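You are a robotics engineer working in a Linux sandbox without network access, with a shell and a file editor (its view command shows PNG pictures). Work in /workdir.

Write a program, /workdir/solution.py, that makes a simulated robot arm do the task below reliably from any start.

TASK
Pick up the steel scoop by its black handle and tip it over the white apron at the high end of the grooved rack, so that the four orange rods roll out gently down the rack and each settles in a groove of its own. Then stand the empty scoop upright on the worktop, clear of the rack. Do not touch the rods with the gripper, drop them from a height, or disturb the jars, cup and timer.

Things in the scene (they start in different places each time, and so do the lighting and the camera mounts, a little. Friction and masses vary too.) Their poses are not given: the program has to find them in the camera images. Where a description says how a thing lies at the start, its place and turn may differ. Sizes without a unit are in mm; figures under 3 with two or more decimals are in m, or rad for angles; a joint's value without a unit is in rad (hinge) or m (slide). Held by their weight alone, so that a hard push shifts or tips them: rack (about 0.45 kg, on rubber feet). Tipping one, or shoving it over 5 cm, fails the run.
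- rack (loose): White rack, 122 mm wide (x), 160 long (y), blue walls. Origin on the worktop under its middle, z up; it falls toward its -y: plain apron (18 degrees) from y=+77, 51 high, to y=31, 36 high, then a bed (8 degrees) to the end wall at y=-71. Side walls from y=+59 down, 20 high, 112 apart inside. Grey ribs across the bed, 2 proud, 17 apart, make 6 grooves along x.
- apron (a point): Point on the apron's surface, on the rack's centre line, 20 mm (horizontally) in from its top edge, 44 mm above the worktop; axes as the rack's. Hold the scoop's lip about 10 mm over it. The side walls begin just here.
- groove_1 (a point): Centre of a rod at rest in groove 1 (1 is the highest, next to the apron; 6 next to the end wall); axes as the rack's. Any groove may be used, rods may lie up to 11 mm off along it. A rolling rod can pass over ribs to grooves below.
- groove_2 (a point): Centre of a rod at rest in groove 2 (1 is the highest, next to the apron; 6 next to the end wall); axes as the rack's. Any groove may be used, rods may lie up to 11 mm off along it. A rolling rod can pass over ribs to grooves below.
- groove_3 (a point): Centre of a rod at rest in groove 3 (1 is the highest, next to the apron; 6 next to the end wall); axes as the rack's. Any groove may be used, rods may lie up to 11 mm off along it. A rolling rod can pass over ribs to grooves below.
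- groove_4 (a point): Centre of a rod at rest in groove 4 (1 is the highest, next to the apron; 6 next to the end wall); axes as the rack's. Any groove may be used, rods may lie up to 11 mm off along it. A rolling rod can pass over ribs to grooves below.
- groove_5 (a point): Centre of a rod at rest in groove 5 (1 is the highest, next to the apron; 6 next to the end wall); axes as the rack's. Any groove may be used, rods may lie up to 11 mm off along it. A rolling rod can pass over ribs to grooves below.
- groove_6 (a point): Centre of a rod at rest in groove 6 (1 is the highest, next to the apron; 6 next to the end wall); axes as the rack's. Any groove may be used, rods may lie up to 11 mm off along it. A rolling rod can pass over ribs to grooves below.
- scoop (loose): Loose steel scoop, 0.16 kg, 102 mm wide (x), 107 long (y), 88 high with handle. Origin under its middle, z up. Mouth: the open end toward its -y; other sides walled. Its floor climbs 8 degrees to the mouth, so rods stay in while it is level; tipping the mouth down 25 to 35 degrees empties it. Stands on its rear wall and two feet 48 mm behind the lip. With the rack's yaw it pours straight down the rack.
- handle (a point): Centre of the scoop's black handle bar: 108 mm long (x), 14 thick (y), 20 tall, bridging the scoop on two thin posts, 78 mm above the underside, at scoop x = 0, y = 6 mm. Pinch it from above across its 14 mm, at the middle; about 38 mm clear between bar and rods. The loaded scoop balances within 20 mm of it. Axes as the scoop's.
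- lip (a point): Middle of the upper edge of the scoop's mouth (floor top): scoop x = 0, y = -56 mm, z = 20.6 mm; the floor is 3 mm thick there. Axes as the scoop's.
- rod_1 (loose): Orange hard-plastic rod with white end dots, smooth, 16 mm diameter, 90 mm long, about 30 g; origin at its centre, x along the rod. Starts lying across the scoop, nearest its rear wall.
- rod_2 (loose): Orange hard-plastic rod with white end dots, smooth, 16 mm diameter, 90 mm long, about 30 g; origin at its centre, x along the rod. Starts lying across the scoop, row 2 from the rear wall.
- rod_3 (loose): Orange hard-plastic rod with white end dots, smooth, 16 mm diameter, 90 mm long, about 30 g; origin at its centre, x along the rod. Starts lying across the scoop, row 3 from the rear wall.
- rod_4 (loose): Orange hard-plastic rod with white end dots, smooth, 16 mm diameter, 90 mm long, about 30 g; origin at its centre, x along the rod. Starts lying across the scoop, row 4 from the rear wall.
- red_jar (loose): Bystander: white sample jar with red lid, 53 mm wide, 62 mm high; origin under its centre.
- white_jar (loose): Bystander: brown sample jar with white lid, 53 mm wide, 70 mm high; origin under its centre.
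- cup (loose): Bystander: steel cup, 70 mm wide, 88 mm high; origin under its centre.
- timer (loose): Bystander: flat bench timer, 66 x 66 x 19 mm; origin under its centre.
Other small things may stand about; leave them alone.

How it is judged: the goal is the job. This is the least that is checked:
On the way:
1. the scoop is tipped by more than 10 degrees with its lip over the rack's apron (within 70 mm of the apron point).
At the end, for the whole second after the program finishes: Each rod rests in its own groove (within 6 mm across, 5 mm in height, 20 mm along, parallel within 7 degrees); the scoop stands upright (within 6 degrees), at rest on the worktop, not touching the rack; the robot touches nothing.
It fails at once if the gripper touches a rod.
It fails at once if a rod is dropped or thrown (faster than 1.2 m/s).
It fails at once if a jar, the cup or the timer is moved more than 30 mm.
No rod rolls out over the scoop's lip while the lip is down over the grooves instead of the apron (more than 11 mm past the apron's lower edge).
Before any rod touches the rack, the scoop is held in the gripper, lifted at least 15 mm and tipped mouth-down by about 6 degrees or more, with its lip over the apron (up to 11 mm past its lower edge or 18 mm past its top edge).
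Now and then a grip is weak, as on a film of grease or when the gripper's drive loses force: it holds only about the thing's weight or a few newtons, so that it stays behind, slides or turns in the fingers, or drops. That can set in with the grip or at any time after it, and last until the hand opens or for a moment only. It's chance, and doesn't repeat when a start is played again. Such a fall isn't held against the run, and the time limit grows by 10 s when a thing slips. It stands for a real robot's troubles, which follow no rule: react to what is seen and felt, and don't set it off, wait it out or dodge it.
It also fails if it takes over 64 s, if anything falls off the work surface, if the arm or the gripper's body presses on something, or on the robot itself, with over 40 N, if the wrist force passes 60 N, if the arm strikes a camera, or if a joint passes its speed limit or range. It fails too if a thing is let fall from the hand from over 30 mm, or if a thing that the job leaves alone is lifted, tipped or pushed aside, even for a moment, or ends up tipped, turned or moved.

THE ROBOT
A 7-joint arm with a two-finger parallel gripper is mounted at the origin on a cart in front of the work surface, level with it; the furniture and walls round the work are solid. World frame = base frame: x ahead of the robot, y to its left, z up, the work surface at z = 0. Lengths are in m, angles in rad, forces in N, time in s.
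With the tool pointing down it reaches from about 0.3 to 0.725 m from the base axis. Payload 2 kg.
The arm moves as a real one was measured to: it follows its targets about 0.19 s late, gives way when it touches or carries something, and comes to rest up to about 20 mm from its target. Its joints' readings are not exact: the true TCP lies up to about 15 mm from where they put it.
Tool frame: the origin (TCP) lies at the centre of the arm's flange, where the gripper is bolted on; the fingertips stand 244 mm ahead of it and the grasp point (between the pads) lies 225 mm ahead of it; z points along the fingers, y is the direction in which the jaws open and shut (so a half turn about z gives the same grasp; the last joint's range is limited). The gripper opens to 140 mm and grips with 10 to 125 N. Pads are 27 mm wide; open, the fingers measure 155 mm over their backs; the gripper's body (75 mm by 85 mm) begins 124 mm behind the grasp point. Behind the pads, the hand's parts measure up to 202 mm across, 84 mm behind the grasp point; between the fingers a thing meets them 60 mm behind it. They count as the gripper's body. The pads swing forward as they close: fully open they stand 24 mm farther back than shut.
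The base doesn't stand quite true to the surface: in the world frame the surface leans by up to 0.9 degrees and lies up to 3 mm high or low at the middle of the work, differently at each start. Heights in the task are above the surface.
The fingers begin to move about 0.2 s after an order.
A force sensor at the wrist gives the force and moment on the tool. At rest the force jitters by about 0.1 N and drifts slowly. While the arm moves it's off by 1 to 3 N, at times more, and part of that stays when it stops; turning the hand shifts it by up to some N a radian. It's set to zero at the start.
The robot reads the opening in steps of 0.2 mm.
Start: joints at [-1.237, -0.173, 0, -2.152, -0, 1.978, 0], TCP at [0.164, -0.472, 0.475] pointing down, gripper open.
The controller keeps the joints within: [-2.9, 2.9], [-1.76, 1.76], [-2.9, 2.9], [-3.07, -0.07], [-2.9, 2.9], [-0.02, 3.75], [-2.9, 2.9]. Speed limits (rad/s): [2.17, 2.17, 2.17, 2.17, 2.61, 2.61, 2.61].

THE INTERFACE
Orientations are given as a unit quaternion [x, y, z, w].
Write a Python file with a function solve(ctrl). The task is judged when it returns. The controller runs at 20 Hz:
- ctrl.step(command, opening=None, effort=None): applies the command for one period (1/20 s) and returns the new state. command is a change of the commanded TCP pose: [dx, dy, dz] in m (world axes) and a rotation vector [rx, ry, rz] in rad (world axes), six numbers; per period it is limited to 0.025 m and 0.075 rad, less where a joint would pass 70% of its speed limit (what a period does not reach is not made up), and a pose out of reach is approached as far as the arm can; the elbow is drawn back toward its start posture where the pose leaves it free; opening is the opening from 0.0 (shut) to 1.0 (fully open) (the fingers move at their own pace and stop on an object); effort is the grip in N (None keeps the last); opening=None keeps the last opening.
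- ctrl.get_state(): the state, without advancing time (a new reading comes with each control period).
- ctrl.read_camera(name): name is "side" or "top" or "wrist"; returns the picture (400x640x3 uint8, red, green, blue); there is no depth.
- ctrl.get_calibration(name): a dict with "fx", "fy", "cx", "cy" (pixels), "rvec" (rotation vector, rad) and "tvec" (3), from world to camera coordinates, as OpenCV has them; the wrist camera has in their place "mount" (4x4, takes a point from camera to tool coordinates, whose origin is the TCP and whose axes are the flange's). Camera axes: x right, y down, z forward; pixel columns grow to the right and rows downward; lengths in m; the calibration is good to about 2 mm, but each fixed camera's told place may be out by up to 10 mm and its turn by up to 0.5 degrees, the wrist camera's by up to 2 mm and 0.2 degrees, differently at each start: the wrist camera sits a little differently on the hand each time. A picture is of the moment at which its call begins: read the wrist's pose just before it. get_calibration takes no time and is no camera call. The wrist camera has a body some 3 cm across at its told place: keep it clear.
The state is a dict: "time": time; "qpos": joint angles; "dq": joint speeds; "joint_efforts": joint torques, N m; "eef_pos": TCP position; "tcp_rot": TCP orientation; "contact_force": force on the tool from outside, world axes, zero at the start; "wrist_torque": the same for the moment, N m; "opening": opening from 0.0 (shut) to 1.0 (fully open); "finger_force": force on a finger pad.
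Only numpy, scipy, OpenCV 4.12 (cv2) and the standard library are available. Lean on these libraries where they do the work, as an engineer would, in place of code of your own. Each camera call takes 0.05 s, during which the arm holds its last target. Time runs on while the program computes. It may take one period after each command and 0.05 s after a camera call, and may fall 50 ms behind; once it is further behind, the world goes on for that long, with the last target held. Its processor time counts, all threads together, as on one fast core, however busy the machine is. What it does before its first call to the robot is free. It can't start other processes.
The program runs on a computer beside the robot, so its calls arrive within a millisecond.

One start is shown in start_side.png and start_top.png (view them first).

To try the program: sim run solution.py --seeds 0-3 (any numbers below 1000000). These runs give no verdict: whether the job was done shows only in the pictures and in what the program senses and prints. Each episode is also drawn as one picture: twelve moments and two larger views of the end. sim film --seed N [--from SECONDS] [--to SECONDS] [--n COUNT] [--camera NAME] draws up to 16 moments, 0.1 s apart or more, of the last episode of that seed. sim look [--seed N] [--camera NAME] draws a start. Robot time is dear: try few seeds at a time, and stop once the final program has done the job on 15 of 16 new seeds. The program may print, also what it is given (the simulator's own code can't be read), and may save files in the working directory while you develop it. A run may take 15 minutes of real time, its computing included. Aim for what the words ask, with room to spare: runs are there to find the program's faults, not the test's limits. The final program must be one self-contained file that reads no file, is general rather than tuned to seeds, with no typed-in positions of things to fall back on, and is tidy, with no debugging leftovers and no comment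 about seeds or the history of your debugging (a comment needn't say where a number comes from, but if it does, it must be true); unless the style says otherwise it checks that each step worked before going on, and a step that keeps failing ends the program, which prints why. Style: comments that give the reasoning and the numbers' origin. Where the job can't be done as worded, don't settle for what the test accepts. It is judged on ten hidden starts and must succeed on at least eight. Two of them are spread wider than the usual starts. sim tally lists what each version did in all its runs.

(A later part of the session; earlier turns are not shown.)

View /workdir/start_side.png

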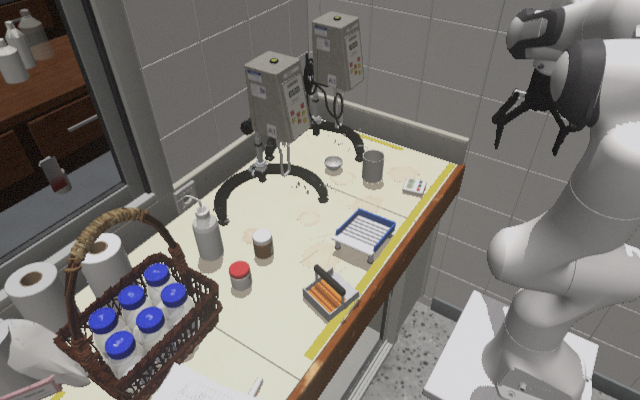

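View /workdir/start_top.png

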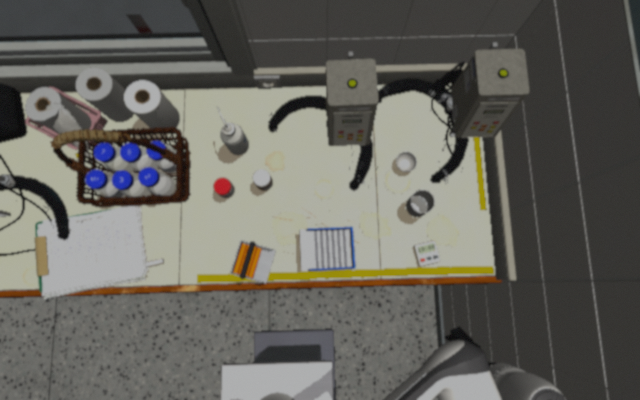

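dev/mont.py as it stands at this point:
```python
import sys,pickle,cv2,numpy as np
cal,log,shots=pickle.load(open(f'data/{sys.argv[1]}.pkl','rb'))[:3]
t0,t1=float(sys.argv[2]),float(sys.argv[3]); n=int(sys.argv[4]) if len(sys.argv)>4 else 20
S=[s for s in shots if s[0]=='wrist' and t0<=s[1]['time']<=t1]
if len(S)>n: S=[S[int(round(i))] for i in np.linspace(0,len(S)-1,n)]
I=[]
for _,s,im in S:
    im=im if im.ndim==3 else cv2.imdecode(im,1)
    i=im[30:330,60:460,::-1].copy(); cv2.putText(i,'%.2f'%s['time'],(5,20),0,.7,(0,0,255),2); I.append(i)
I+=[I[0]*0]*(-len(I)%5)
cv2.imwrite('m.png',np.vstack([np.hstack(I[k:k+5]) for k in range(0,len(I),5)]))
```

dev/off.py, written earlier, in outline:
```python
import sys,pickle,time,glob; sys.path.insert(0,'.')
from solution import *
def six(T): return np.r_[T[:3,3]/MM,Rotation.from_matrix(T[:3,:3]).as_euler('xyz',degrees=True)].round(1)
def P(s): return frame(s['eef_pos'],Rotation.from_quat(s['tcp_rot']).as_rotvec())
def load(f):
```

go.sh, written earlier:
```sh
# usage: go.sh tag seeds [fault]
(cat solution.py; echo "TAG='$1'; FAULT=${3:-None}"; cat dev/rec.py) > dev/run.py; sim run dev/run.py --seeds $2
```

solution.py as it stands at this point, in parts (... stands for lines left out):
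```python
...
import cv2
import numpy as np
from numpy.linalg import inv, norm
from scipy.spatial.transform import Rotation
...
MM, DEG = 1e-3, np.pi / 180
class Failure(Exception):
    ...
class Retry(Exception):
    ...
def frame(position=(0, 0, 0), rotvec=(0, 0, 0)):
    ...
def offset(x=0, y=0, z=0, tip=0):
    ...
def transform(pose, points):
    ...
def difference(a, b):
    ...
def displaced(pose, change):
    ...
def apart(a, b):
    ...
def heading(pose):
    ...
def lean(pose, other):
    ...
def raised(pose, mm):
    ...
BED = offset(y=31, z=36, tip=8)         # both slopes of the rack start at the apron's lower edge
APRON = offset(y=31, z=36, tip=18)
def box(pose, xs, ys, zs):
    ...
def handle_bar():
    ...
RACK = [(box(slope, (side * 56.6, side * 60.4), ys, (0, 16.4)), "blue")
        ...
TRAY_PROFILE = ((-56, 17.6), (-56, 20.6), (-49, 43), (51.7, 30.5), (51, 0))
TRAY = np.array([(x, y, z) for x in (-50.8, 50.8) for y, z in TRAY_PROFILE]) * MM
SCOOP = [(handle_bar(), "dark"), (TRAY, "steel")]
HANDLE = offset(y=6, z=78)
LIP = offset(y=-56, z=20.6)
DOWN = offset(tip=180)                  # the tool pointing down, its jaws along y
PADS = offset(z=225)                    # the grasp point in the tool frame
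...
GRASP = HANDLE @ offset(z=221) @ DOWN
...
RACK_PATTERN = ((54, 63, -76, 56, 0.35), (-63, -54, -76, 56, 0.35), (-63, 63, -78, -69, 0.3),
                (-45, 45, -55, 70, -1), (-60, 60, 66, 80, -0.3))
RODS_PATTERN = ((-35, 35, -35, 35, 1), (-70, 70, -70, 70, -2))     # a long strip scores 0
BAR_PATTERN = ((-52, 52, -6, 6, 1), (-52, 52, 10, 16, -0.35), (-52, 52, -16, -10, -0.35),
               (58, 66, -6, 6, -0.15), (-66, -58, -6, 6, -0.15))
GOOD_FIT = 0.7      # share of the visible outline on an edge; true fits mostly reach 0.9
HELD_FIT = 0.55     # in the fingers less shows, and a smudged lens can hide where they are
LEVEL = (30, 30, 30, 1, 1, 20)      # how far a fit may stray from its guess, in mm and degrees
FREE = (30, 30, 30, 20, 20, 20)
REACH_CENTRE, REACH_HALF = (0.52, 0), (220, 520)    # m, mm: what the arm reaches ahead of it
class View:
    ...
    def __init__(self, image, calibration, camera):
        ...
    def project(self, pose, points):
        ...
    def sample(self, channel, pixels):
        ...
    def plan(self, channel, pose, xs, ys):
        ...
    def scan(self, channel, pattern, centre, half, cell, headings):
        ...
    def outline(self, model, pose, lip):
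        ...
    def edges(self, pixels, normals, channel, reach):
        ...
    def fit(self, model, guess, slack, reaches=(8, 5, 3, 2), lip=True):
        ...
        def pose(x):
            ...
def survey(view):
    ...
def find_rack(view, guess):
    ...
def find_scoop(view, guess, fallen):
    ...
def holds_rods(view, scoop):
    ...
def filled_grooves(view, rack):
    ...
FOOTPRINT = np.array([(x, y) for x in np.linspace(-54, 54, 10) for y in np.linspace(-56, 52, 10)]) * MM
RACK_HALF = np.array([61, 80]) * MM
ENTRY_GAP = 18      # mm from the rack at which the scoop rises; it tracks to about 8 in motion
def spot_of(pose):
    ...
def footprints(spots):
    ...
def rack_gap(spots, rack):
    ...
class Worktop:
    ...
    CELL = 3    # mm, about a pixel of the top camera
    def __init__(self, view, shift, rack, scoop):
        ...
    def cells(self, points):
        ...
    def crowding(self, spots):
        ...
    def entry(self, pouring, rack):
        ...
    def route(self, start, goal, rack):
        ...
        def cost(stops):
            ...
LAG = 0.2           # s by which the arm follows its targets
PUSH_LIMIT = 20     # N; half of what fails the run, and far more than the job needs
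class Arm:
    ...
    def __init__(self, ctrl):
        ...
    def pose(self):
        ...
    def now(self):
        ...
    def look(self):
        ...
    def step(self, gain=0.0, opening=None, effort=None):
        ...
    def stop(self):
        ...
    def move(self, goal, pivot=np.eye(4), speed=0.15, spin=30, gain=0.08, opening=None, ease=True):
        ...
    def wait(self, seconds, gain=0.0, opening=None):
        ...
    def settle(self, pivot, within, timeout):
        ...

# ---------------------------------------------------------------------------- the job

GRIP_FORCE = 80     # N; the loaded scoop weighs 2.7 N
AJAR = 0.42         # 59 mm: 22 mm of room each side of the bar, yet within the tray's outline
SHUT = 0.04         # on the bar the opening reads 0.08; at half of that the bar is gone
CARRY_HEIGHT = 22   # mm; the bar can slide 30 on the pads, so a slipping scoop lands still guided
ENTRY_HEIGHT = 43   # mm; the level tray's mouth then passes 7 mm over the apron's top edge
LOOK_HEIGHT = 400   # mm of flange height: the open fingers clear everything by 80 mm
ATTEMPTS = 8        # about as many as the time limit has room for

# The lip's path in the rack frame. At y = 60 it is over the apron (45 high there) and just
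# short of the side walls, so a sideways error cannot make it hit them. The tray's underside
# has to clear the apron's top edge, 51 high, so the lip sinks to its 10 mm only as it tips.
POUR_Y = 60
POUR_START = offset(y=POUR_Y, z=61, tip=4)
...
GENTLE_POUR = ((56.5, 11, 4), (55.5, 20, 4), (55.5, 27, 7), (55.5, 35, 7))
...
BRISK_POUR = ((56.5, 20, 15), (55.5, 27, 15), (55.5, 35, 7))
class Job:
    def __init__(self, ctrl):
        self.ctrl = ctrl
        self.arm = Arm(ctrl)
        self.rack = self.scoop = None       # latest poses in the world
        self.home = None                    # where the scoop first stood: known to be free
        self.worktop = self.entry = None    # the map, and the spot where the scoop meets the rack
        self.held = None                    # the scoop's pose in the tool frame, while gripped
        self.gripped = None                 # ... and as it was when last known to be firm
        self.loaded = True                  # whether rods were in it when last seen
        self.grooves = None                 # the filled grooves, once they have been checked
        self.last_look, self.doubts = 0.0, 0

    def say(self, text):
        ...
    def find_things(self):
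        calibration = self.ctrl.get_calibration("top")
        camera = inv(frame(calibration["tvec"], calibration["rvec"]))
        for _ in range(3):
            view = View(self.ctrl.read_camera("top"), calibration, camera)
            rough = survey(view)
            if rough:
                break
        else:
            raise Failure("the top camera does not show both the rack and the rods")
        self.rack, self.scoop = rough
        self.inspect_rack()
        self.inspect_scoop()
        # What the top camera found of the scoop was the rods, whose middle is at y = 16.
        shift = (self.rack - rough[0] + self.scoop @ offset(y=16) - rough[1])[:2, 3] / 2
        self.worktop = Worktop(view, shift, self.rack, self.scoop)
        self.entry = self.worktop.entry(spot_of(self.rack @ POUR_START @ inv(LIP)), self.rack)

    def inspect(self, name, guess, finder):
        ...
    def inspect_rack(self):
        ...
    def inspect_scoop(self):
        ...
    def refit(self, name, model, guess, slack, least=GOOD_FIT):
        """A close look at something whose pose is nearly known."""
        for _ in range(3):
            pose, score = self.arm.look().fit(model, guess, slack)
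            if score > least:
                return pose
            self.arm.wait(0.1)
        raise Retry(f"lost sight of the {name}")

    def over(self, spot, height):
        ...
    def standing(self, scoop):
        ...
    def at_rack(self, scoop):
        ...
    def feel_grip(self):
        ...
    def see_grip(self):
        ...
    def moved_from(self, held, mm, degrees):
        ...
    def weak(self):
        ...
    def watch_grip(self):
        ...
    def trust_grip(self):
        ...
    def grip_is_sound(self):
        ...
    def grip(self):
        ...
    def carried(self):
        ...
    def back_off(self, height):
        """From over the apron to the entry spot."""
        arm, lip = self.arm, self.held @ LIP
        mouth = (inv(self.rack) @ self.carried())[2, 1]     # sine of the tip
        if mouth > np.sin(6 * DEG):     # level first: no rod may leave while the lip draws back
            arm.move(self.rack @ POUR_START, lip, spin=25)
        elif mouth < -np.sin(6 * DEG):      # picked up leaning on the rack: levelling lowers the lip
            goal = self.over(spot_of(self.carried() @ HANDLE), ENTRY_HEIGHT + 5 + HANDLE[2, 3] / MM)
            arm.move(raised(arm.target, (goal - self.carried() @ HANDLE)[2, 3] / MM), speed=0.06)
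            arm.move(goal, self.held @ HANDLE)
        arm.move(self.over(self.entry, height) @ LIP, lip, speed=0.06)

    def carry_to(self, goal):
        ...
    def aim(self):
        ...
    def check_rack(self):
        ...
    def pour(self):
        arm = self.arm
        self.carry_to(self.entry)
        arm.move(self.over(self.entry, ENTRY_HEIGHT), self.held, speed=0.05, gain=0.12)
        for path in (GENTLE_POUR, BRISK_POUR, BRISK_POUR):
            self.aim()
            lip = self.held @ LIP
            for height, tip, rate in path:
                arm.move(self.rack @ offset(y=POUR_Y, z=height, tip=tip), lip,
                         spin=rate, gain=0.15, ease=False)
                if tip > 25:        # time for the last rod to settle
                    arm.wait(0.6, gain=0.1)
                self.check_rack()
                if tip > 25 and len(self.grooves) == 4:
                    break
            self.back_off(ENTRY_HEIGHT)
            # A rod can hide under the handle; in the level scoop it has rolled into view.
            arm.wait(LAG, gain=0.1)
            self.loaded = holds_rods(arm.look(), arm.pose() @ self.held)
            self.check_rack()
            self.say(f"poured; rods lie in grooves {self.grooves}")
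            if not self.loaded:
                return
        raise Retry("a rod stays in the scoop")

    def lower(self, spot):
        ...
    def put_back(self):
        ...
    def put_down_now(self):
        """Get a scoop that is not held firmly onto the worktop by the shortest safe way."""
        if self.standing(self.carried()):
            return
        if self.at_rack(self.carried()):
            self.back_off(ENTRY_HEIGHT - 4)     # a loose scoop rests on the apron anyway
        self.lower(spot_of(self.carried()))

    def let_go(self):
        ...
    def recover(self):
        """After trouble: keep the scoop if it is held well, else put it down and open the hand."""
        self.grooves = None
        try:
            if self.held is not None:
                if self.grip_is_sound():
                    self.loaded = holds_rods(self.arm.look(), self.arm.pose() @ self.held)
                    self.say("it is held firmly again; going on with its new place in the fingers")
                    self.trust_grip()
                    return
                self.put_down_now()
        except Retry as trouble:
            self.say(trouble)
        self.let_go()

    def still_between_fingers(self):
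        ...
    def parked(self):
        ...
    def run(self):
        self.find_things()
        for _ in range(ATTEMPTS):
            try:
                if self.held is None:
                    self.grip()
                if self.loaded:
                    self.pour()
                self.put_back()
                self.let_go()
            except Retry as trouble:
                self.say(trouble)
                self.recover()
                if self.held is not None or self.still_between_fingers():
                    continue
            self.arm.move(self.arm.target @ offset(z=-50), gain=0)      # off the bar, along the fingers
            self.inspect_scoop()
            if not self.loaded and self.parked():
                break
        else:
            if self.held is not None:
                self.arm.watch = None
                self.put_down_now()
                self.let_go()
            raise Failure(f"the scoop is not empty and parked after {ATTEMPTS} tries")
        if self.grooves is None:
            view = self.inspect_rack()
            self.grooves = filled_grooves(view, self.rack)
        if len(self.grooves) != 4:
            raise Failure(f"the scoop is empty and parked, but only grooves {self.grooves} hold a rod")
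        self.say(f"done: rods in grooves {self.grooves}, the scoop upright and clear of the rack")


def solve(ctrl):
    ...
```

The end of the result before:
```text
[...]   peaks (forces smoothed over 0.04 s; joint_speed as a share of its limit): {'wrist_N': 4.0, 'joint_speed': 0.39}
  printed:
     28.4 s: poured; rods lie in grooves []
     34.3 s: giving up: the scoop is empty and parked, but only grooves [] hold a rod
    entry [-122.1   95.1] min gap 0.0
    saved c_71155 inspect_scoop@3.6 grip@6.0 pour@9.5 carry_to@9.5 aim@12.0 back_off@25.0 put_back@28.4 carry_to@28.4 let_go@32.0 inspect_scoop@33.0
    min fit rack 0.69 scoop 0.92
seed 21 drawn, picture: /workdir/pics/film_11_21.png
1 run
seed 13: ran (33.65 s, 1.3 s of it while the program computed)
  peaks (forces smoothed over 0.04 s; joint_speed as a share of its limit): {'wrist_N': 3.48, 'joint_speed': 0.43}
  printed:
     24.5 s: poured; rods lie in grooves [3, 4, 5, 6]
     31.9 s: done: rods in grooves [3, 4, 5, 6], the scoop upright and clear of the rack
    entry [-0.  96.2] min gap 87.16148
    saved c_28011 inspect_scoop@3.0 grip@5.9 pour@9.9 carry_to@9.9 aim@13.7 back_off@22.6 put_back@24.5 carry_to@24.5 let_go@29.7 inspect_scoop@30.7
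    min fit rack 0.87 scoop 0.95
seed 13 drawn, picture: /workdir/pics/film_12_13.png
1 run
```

```bash
cd /workdir; cat > dev/tr.py <<'E'
import sys,pickle,numpy as np
np.set_printoptions(precision=1,suppress=True,linewidth=170)
tr=pickle.load(open(f'data/{sys.argv[1]}.pkl','rb'))[3]
for r in [r for r in tr if float(sys.argv[2])<r[0]<float(sys.argv[3])][::int(sys.argv[4])]: print(round(r[0],2),r[1],r[2][:5],r[3],round(r[4]))
E
python3 dev/tr.py c_71155 9 33 5; python3 dev/mont.py c_28011 17 22 25; cp m.png m2.png; python3 dev/mont.py c_71155 15 24 30
```

View /workdir/m.png

View /workdir/m2.png

```text
9.53 [-215.4  220.2   20.8    0.5   -0.3   -3.9] [ 0. -0.  0.  0.  0.] [-0.5  0.5  1.3] 79
9.88 [-214.8  220.8   20.8    0.6   -0.4   -4. ] [ 0.  -0.  -0.4  0.1 -0. ] [-0.2  0.3 -3.8] 79
10.22 [-211.4  222.1   30.7    0.3   -0.3   -4. ] [-0.  -0.  -0.3  0.1 -0.1] [-0.3  0.1 -2.9] 79
10.53 [-206.7  211.1   35.    -0.    -0.4   -5. ] [-0.2  0.  -0.1  0.1 -0.3] [-0.5  0.8 -3.4] 79
10.88 [-177.8  171.8   39.9   -0.3   -0.5   -3.5] [-0.1  0.  -0.2  0.1 -0.2] [ 0.3  0.5 -3. ] 79
11.22 [-145.2  120.2   41.9   -0.7   -0.5   -1.4] [-0.1  0.1 -0.3  0.  -0.2] [-0.1  0.  -3.1] 79
11.53 [-129.1   92.4   43.7   -0.5   -0.4   -0.2] [-0.2  0.1 -0.2 -0.  -0.3] [-0.1  0.3 -3.3] 79
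11.88 [-125.2   89.4   46.9   -0.2   -0.1    0.1] [-0.1  0.1 -0.1  0.  -0.1] [-0.5  0.3 -3.1] 79
12.22 [-121.6   92.6   60.9   -0.     0.2    0.1] [-0.   0.1 -0.2  0.  -0.1] [-0.1  0.5 -2.6] 79
12.53 [-122.7   95.3   65.1    0.1    0.3    0.2] [ 0.1  0.1 -0.3  0.  -0. ] [ 0.1  0.4 -2.9] 79
12.93 [-119.9   87.3   59.1    0.6    0.3    0.3] [-0.1  0.1 -0.2  0.  -0.1] [-0.2  0.3 -2.6] 79
13.28 [-119.6   85.7   59.1    0.6    0.3   -0. ] [-0.1  0.1 -0.1 -0.  -0.2] [-0.7 -0.  -2.7] 79
13.57 [-117.3   81.3   59.2    0.8    0.4   -0.4] [ 0.   0.1 -0.3  0.  -0.1] [-0.2  0.3 -3.1] 79
13.93 [-101.4   78.4   63.1    1.6   -0.3   -0.3] [-0.   0.1 -0.2  0.1 -0.1] [-0.1  0.1 -2.6] 79
14.28 [-79.5  74.9  60.    2.   -0.1  -0.1] [ 0.1  0.1 -0.3  0.1 -0. ] [-0.3  0.4 -2.5] 79
14.57 [-58.8  71.2  59.6   2.4  -0.2  -0.1] [-0.2  0.1 -0.   0.  -0.3] [-0.4  0.6 -2.4] 79
14.93 [-35.6  66.9  59.8   3.    0.1  -0. ] [-0.   0.1 -0.3  0.1 -0.1] [-0.7  0.5 -2.8] 79
15.28 [-17.1  62.5  60.1   3.3   0.1  -0. ] [-0.1  0.1 -0.2  0.1 -0.1] [ 0.2  0.3 -3.3] 79
15.57 [-5.  59.8 60.7  3.6  0.1 -0.1] [-0.1  0.1 -0.1  0.  -0.1] [-0.1  0.2 -2.7] 79
15.93 [ 2.4 58.5 60.9  3.9 -0.   0. ] [-0.1  0.1 -0.1  0.1 -0.1] [-0.1  0.2 -2.7] 79
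16.27 [ 2.6 59.9 60.7  4.   0.1  0. ] [-0.   0.1 -0.2  0.1 -0. ] [-0.   0.3 -2.8] 79
16.57 [ 2.4 60.9 60.7  4.1  0.1  0.1] [-0.1  0.1 -0.2  0.1 -0.1] [-0.1 -0.1 -2.7] 79
16.93 [ 2.2 61.3 60.7  4.1 -0.1  0.1] [-0.3  0.2 -0.   0.  -0.2] [-0.3  0.2 -2.7] 79
17.32 [ 0.  67.1 66.   4.   0.1  0.1] [-0.   0.1 -0.2  0.1 -0. ] [-0.   0.5 -2.8] 79
17.68 [ 0.1 59.7 64.5  4.   0.2 -0.1] [-0.2  0.1 -0.1  0.  -0.2] [ 0.1  0.2 -2.8] 79
17.98 [-2.1 59.5 62.6  4.   0.4 -0.1] [-0.2  0.1 -0.1  0.  -0.2] [ 0.2  0.1 -2.9] 79
18.32 [-3.4 60.5 61.5  4.1  0.6  0. ] [-0.   0.1 -0.2  0.1 -0.1] [-0.2  0.1 -2.7] 79
18.73 [-3.3 60.2 61.   4.   0.5 -0.1] [-0.1  0.1 -0.2  0.1 -0.2] [ 0.1  0.2 -2.7] 79
19.07 [-1.6 60.2 60.9  4.1  0.3 -0.1] [-0.1  0.1 -0.2  0.  -0.1] [-0.1 -0.  -2.4] 79
19.38 [ 0.  60.  60.2  4.2  0.1  0. ] [-0.   0.1 -0.3  0.1 -0.1] [ 0.1  0.3 -2.6] 79
19.73 [ 2.1 58.1 57.9  5.3  0.1  0.2] [ 0.   0.1 -0.3  0.1  0. ] [ 0.2  0.2 -2.4] 79
20.07 [ 3.  59.6 55.5  7.   0.2  0.2] [ 0.   0.1 -0.3 -0.  -0. ] [ 0.1  0.3 -2.7] 79
20.38 [ 2.5 60.4 55.4  8.3  0.2  0.2] [ 0.   0.1 -0.2 -0.1 -0. ] [-0.3  0.2 -2.8] 79
20.73 [ 0.2 60.3 57.6  9.9  0.1  0.1] [-0.1  0.  -0.2 -0.  -0.1] [-0.2  0.2 -2.9] 79
21.12 [-0.6 60.2 57.3 11.  -0.1  0.2] [-0.   0.  -0.1 -0.  -0. ] [ 0.2  0.6 -2.7] 79
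21.48 [-0.  61.2 57.3 12.2 -0.4  0.1] [-0.3  0.1  0.  -0.  -0.3] [-0.1  0.7 -2.3] 81
21.77 [ 0.9 60.2 56.9 13.4 -0.6  0.1] [-0.2  0.1 -0.1 -0.  -0.5] [-0.3  0.7 -2.3] 81
22.12 [ 1.1 60.4 56.2 14.8 -0.5  0.1] [-0.1  0.1 -0.3 -0.  -0.4] [ 0.1  0.2 -2.4] 81
22.48 [ 1.5 60.2 55.9 16.2 -0.6 -0. ] [-0.2  0.  -0.2 -0.  -0.4] [ 0.2  0.2 -2.9] 81
22.77 [ 2.3 59.7 55.6 17.4 -0.8 -0.1] [-0.2  0.  -0.2  0.  -0.5] [ 0.1  0.9 -2.3] 81
23.12 [ 3.4 59.6 55.1 18.7 -0.9 -0.1] [-0.1  0.1 -0.3 -0.  -0.5] [ 0.   0.5 -2.3] 81
23.52 [ 4.1 59.5 55.2 20.2 -1.2 -0.3] [-0.2  0.  -0.3  0.  -0.5] [ 0.1  0.7 -2.3] 81
23.88 [ 1.  61.  55.7 22.4 -0.7 -0.2] [-0.1  0.  -0.4  0.1 -0.5] [-0.1  1.  -1.8] 81
24.18 [ 0.3 58.6 57.2 24.5 -0.8 -0.2] [-0.2  0.1 -0.4  0.  -0.7] [ 0.   1.  -1.1] 81
24.52 [-0.9 58.8 58.7 26.9 -0.7 -0.3] [-0.2  0.  -0.7 -0.  -0.8] [-0.3  0.5 -1.4] 81
24.88 [-1.6 59.8 58.6 27.2 -0.7 -0.1] [-0.2  0.  -0.6  0.  -0.8] [ 0.2  0.7 -1.4] 81
25.23 [-1.4 62.6 59.3 27.4 -0.8 -0. ] [-0.2  0.  -0.6  0.  -0.8] [-0.2 -0.3 -1.4] 81
25.57 [-9.3 58.9 54.4 21.2  0.2  1.6] [-0.2 -0.  -0.7  0.2 -0.8] [ 0.6  0.4 -1.3] 81
25.93 [-12.1  70.9  64.6   8.6   0.2   1.6] [-0.3  0.2 -0.3 -0.3 -0.8] [-0.   1.3 -0.9] 81
26.23 [-8.  73.3 61.4  5.5  0.1  1. ] [-0.3  0.2 -0.3 -0.1 -0.7] [ 0.2 -0.1 -1.1] 81
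26.57 [-7.6 68.4 60.1  4.8  0.   0.3] [-0.3  0.2 -0.2 -0.  -0.7] [ 0.1  0.3 -1.2] 81
26.93 [-27.2  76.9  57.1   3.3   0.6   0.3] [-0.5  0.2 -0.1 -0.1 -1. ] [-0.8  0.5 -1.6] 81
27.23 [-57.6  81.6  61.3   2.    1.2   0.1] [-0.3  0.2 -0.2 -0.1 -0.8] [ 0.4 -0.  -1.2] 81
27.57 [-89.6  88.   63.9   0.9   0.6  -0.1] [-0.4  0.2 -0.1 -0.1 -0.9] [-0.5  0.2 -1.8] 81
27.93 [-114.1   93.5   64.     0.3    0.1   -0.2] [-0.3  0.2 -0.2 -0.1 -0.8] [-0.8  0.3 -1.9] 81
28.23 [-124.4   94.7   64.2    0.2   -0.1   -0.2] [-0.2  0.1 -0.3 -0.  -0.7] [ 0.4  0.2 -1.5] 81
28.68 [-125.    94.7   63.7    0.2   -0.5   -0.2] [-0.3  0.2 -0.2 -0.1 -0.8] [ 0.4 -0.2 -1.2] 81
29.02 [-127.    93.7   50.3    0.4   -1.    -0.2] [-0.3  0.2 -0.3 -0.  -0.8] [-0.  -0.2 -2.2] 81
29.38 [-130.    97.9   42.9    0.4   -0.9   -0.5] [-0.4  0.2 -0.2 -0.1 -0.9] [ 0.  -0.4 -1.8] 81
29.68 [-144.5  125.2   42.9    0.4   -0.9   -1.3] [-0.4  0.2 -0.1 -0.1 -0.8] [ 0.9 -1.4 -1.7] 81
30.02 [-178.4  174.7   42.     0.3   -0.8   -2.8] [-0.5  0.2 -0.1 -0.1 -0.9] [-0.6  1.  -1.8] 81
30.38 [-207.2  211.4   42.4    0.4   -0.8   -4. ] [-0.5  0.1  0.  -0.1 -1. ] [-0.7  0.4 -1.4] 81
30.68 [-215.7  220.4   41.5    0.3   -0.7   -4.5] [-0.4  0.1 -0.1 -0.  -0.8] [-0.4 -0.4 -1.1] 81
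31.02 [-214.6  220.5   28.4    0.3   -0.3   -4.7] [-0.3  0.1 -0.2 -0.  -0.8] [ 0.1 -0.3 -2. ] 81
31.38 [-212.9  219.5   24.9    0.4   -0.2   -4.9] [-0.2  0.1 -0.3  0.  -0.8] [-0.3  0.3 -1.5] 81
31.68 [-212.1  220.    22.2    0.5   -0.4   -4.9] [-0.3  0.  -0.4  0.  -0.8] [-0.2 -0.3 -1.2] 81
```

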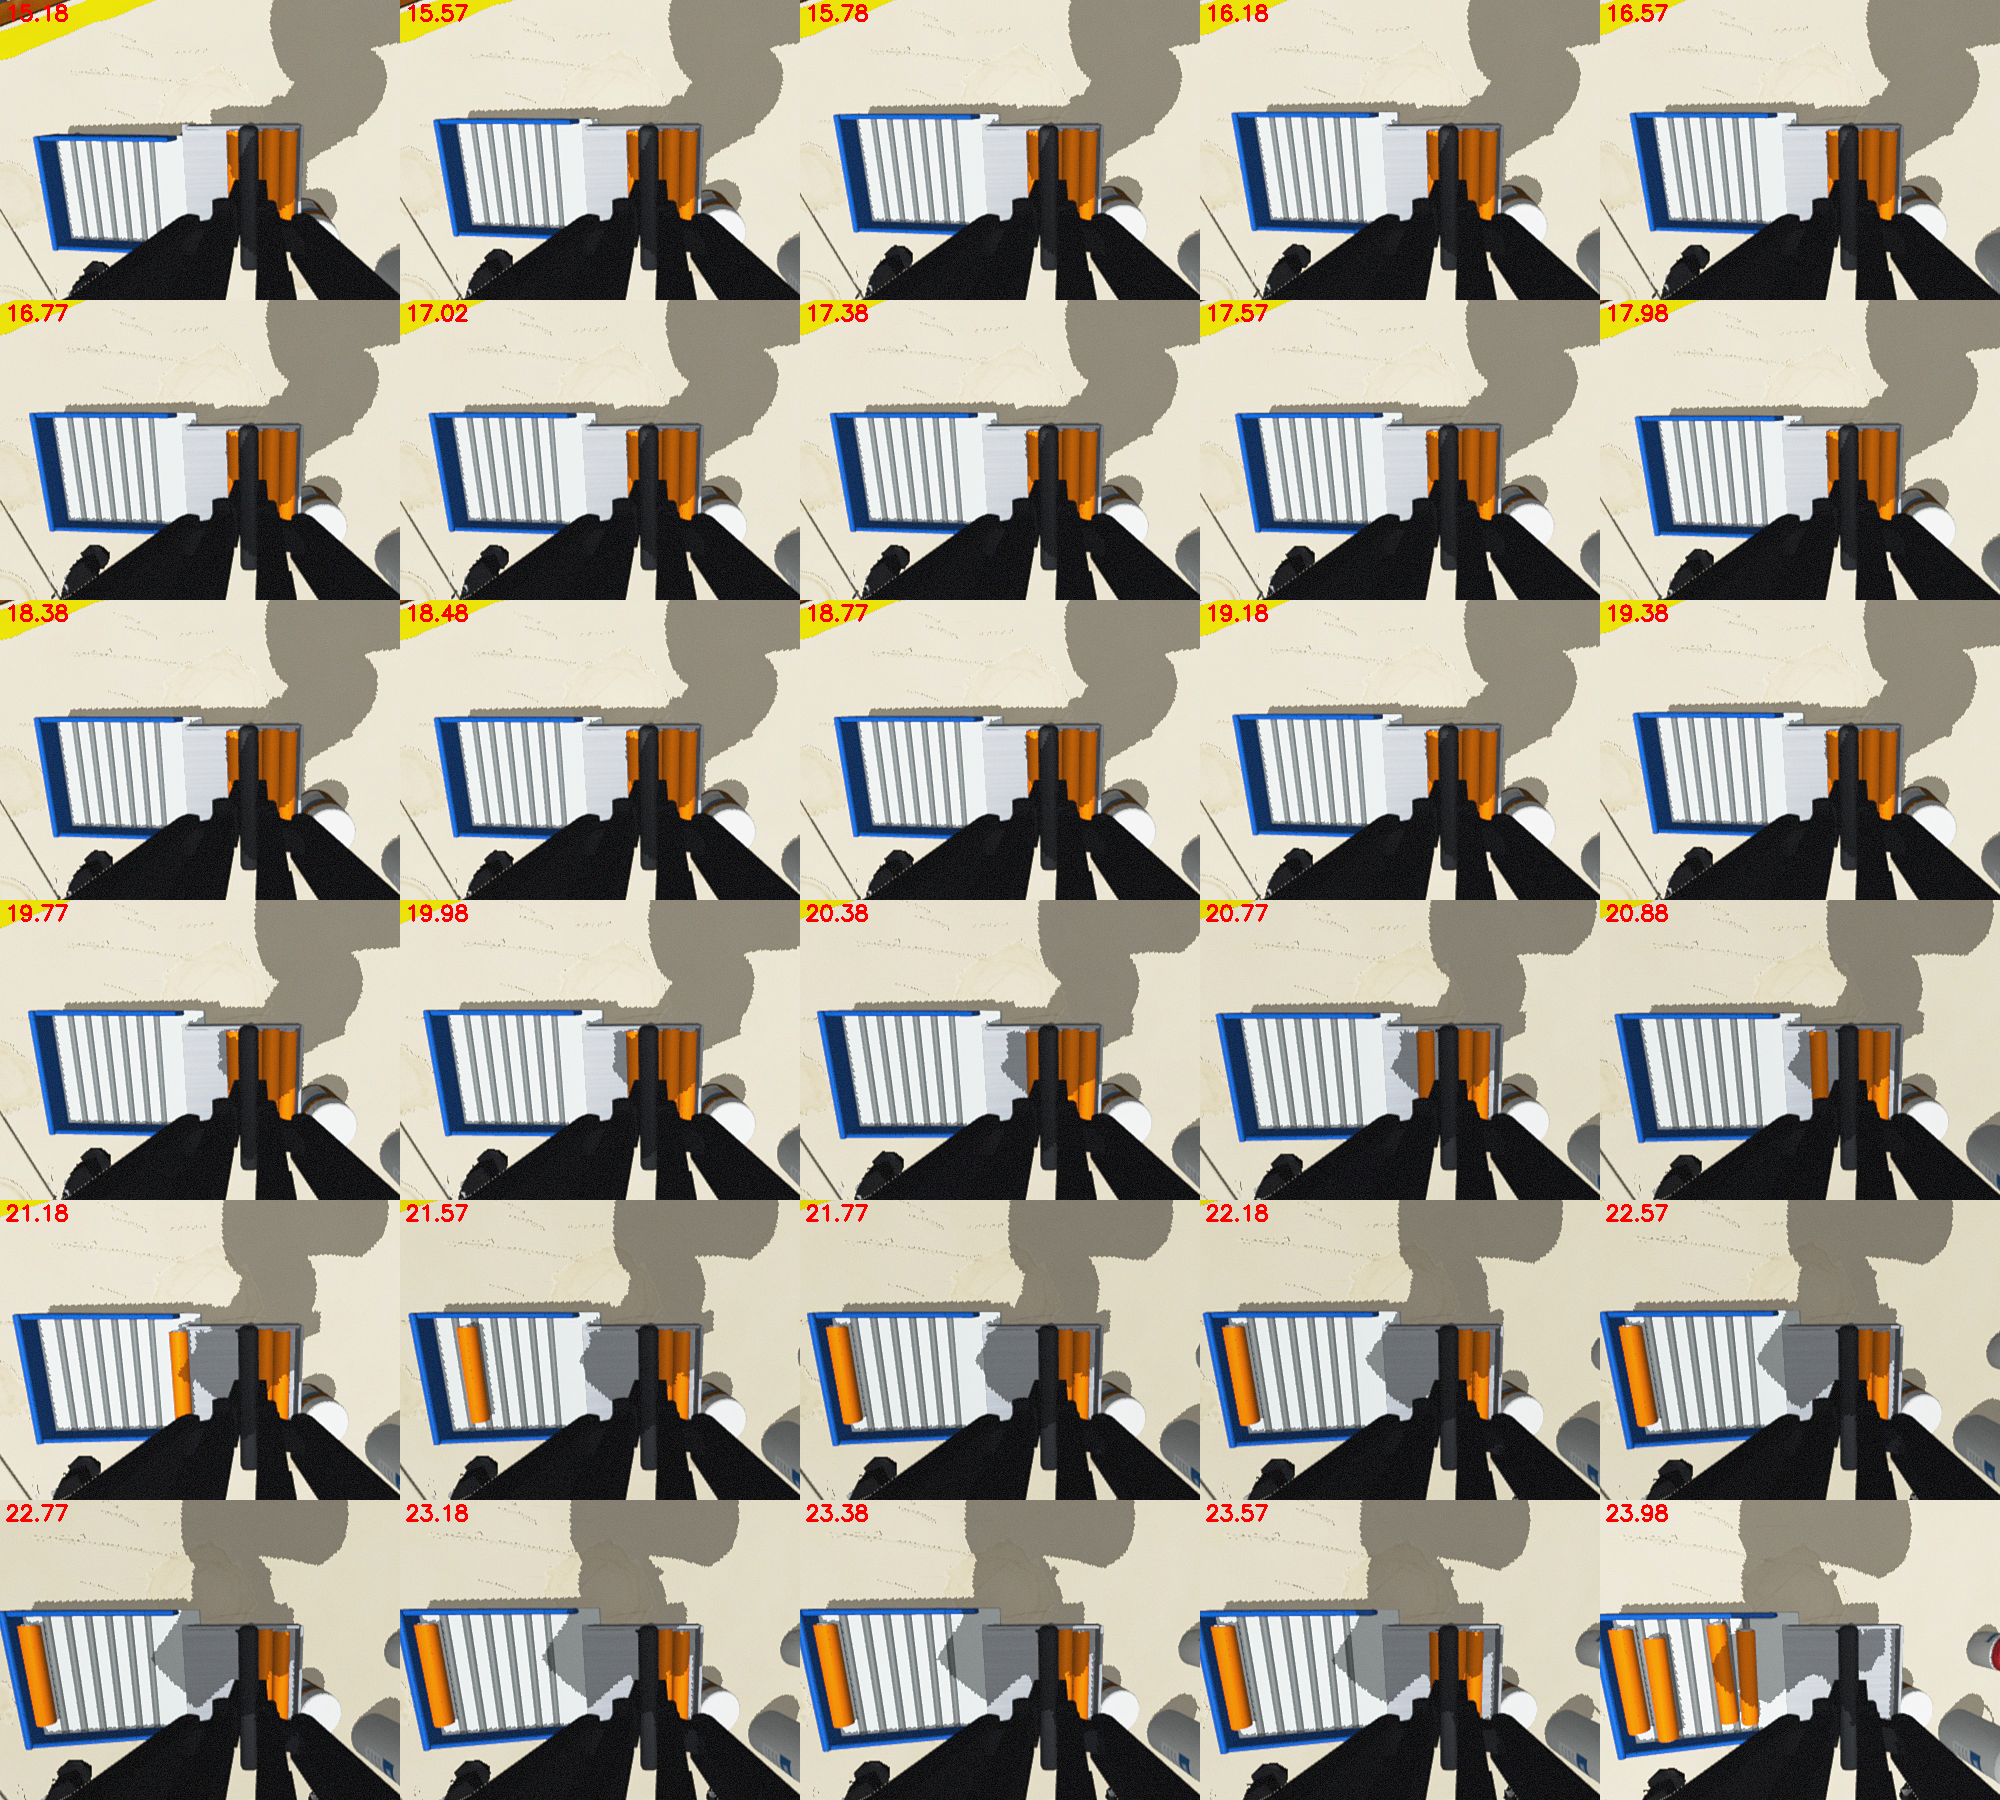

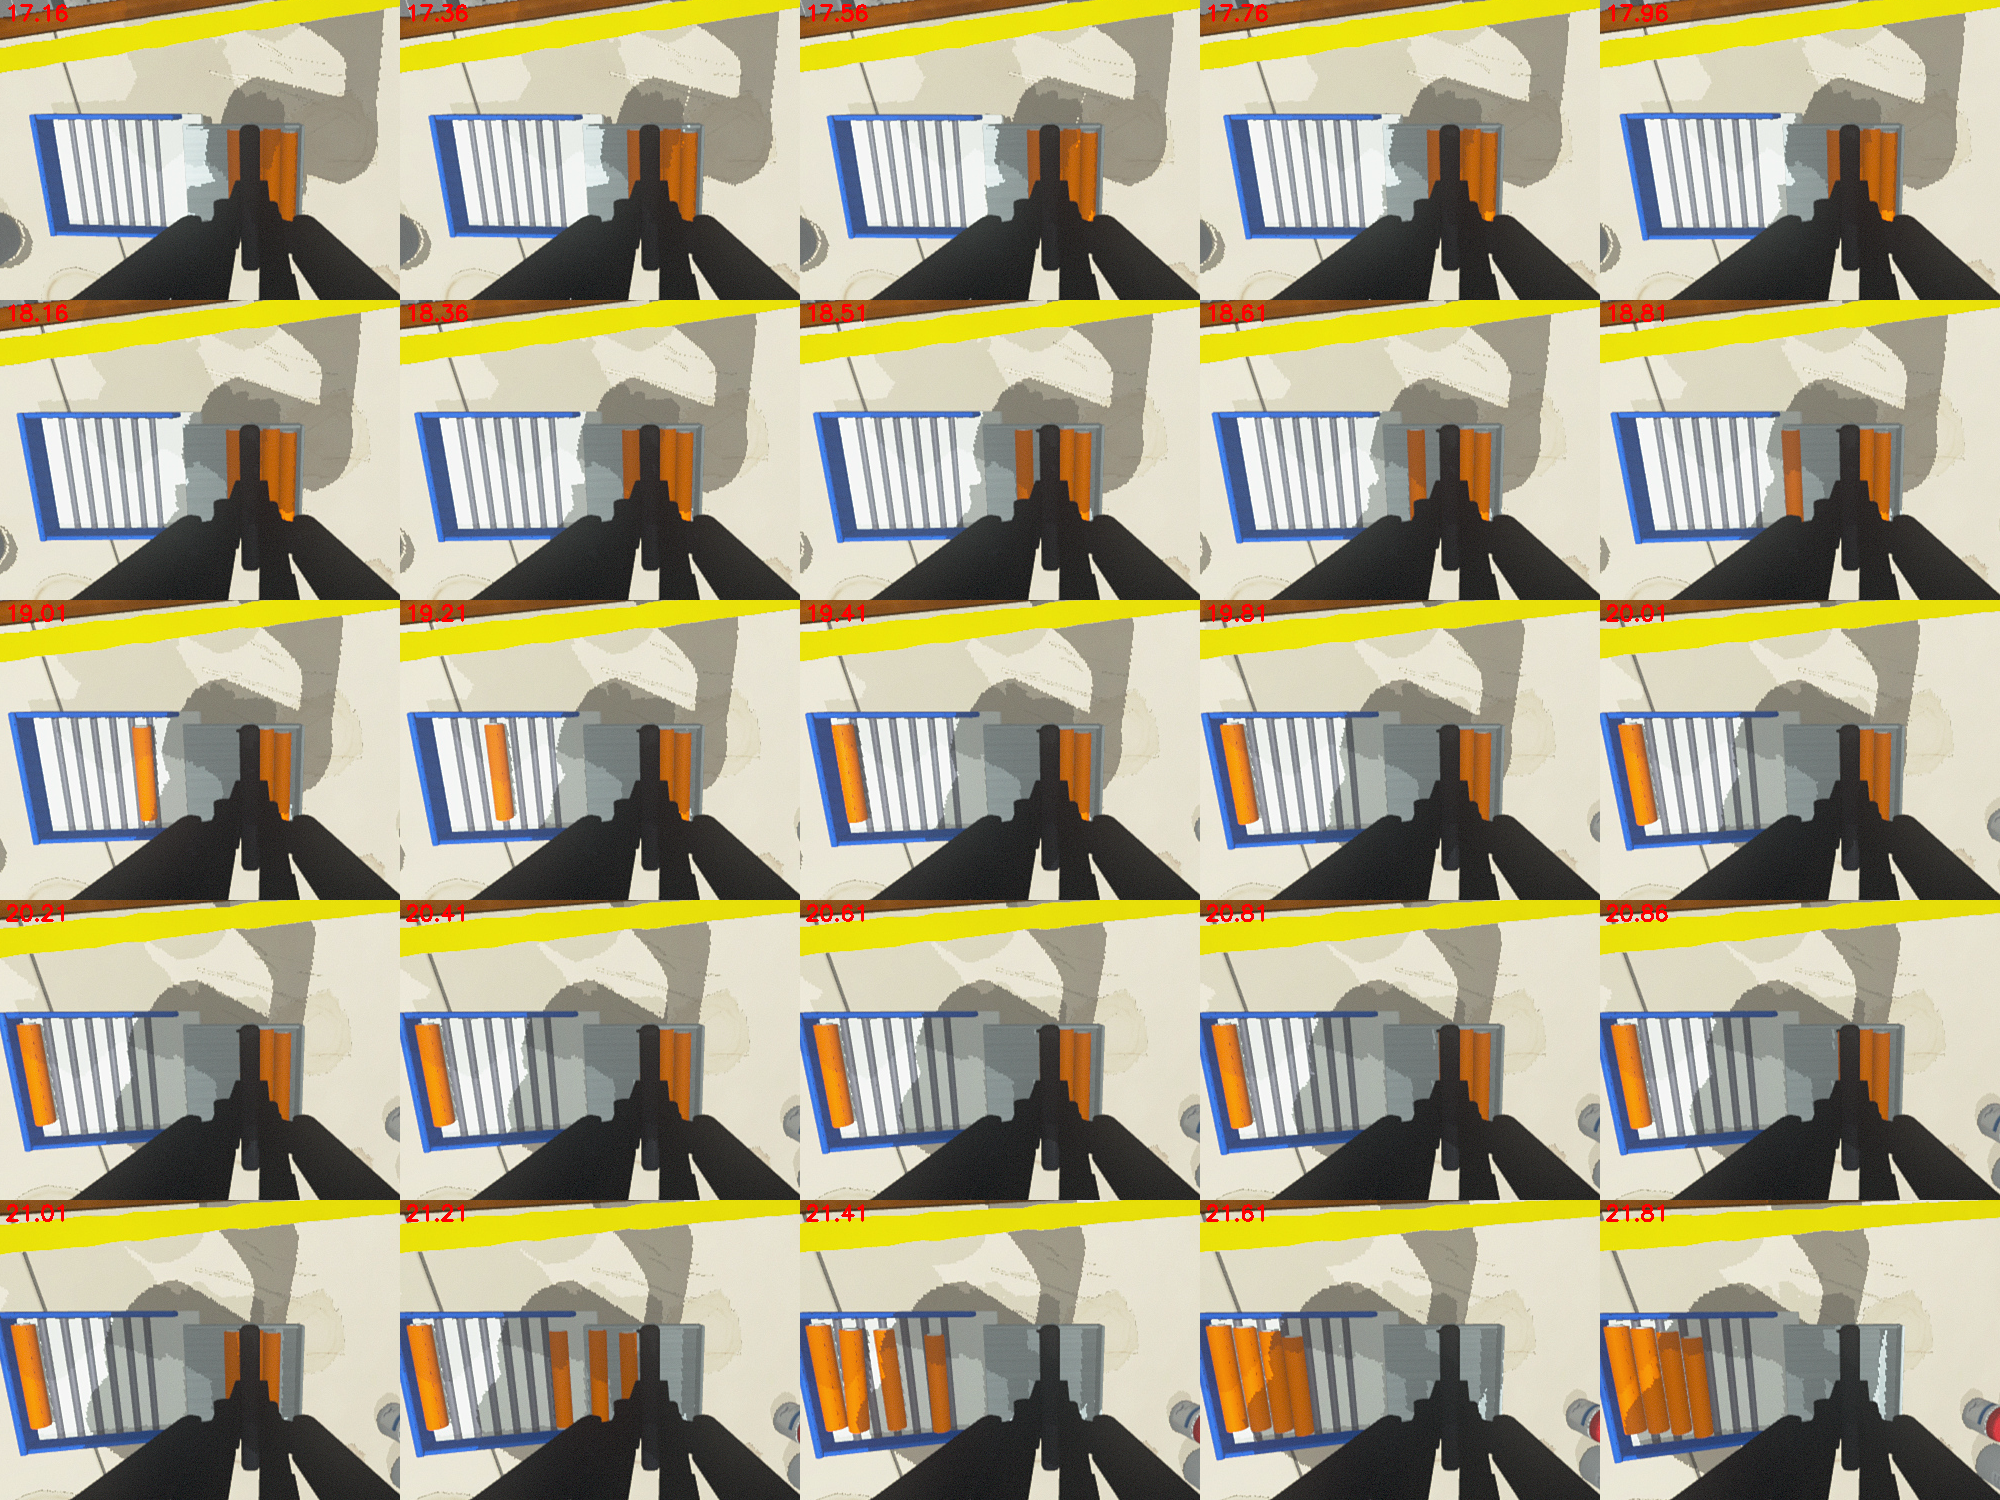

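```bash
cd /workdir; cat > dev/jar.py <<'E'
import sys; sys.path.insert(0,'dev')
from off import *
cal,log,shots=load('c_71155'); tr,F=pickle.load(open('data/c_71155.pkl','rb'))[3:]
K=[f[3] for f in F if f[1]==5 and shots[f[0]][1]['time']>18][0]
I=[]
for t in(3.3,14.6,17.2,19.3,26.2,27.2):
    s=min(shots[1:],key=lambda s:abs(s[1]['time']-t)); v=V(cal,s); v.channels['c']=s[2]
    p=v.plan('c',K@offset(z=70),np.arange(-20,140,.5),np.arange(100,260,.5))[:,:,::-1].copy()
    cv2.rectangle(p,(-60,-20),(142,134),(0,0,255)); cv2.putText(p,'%.1f'%s[1]['time'],(5,20),0,.6,(0,255,0),2); I.append(p)
cv2.imwrite('m.png',np.hstack(I))
E
python3 dev/jar.py
python3 - <<'E'
s=open('solution.py').read()
def rep(a,b):
    global s
    assert s.count(a)==1,(s.count(a),a)
    s=s.replace(a,b)
rep('''ENTRY_HEIGHT = 43   # mm; the level tray's mouth then passes 7 mm''','''ENTRY_HEIGHT = 45   # mm; the level tray's mouth then passes 9 mm''')
rep("self.back_off(ENTRY_HEIGHT - 4) ","self.back_off(ENTRY_HEIGHT - 5) ")
rep("arm.move(self.rack @ POUR_START, lip, spin=25)","arm.move(raised(self.rack @ POUR_START, 4), lip, spin=17, gain=0.12)")
rep('''        for _ in range(3):
            self.rack = self.refit("rack", RACK, self.rack, LEVEL)
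            lip = self.held @ LIP
''','''        for _ in range(3):
            lip = self.held @ LIP
            # From an entry far to one side the fingers hide too much of the rack to measure it.
            if abs((inv(self.rack) @ arm.pose() @ lip)[0, 3]) < 30 * MM:
                self.rack = self.refit("rack", RACK, self.rack, LEVEL)
''')
rep('''            self.check_rack()
            self.say(f"poured; rods lie in grooves {self.grooves}")
''','''            self.say(f"poured; rods seen in grooves {self.grooves}")
''')
rep('''        if self.grooves is None:
''','''        if len(self.grooves) != 4:      # not confirmed while pouring, so look from above
''')
rep("self.grooves = None                 # the filled grooves, once they have been checked","self.grooves = []                   # the grooves last seen filled")
rep("        self.grooves = None\n","        self.grooves = []\n")
open('solution.py','w').write(s)
E
bash dev/go.sh d 22-25
```

View /workdir/m.png

```text
seed 22: ran (35.19 s, 1.04 s of it while the program computed)
  peaks (forces smoothed over 0.04 s; joint_speed as a share of its limit): {'wrist_N': 3.61, 'joint_speed': 0.28}
  printed:
     25.4 s: poured; rods seen in grooves [3, 4, 5, 6]
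     33.7 s: done: rods in grooves [3, 4, 5, 6], the scoop upright and clear of the rack
    entry [ 3.6 98.1] min gap 20.3064
    saved d_58207 inspect_scoop@3.1 grip@5.5 pour@9.2 carry_to@9.2 aim@12.7 back_off@23.1 put_back@25.4 carry_to@25.4 let_go@30.1 inspect_scoop@31.1
    min fit rack 0.85 scoop 0.09
seed 23: ran (35.68 s, 1.28 s of it while the program computed)
  peaks (forces smoothed over 0.04 s; joint_speed as a share of its limit): {'wrist_N': 5.99, 'joint_speed': 0.31}
  printed:
     27.1 s: poured; rods seen in grooves [3, 4, 5, 6]
     34.0 s: done: rods in grooves [3, 4, 5, 6], the scoop upright and clear of the rack
    entry [ 3.7 99.2] min gap 41.4221
    saved d_90493 inspect_scoop@2.9 grip@5.5 pour@11.4 carry_to@11.4 aim@14.9 back_off@24.8 put_back@27.1 carry_to@27.1 let_go@31.7 inspect_scoop@32.8
    min fit rack 0.85 scoop 0.97
seed 24: ran (30.72 s, 1.27 s of it while the program computed)
  peaks (forces smoothed over 0.04 s; joint_speed as a share of its limit): {'wrist_N': 3.34, 'joint_speed': 0.26}
  printed:
     23.0 s: poured; rods seen in grooves [3, 4, 5, 6]
     29.3 s: done: rods in grooves [3, 4, 5, 6], the scoop upright and clear of the rack
    entry [ 3.1 97.8] min gap 73.02544
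    saved d_31306 inspect_scoop@3.4 grip@5.9 pour@9.3 carry_to@9.3 aim@12.0 back_off@20.7 put_back@23.0 carry_to@23.0 let_go@27.0 inspect_scoop@28.1
    min fit rack 0.86 scoop 0.94
seed 25: ran (38.48 s, 1.18 s of it while the program computed)
  peaks (forces smoothed over 0.04 s; joint_speed as a share of its limit): {'wrist_N': 4.75, 'joint_speed': 0.29}
  printed:
      9.9 s: the grip lost its force
     29.6 s: poured; rods seen in grooves [3, 4, 5, 6]
     37.0 s: done: rods in grooves [3, 4, 5, 6], the scoop upright and clear of the rack
    entry [ 3.4 98.1] min gap 70.25421
    saved d_82275 inspect_scoop@2.9 grip@5.8 pour@9.8 carry_to@9.8 recover@9.9 put_down_now@10.1 let_go@11.4 grip@11.9 pour@13.9 carry_to@13.9 aim@18.0 back_off@27.3 put_back@29.6 carry_to@29.6 let_go@34.7 inspect_scoop@35.8
    min fit rack 0.82 scoop 0.95
seed 22 drawn, picture: /workdir/pics/film_16_22.png
seed 23 drawn, picture: /workdir/pics/film_16_23.png
seed 24 drawn, picture: /workdir/pics/film_16_24.png
seed 25 drawn, picture: /workdir/pics/film_16_25.png
4 run
```

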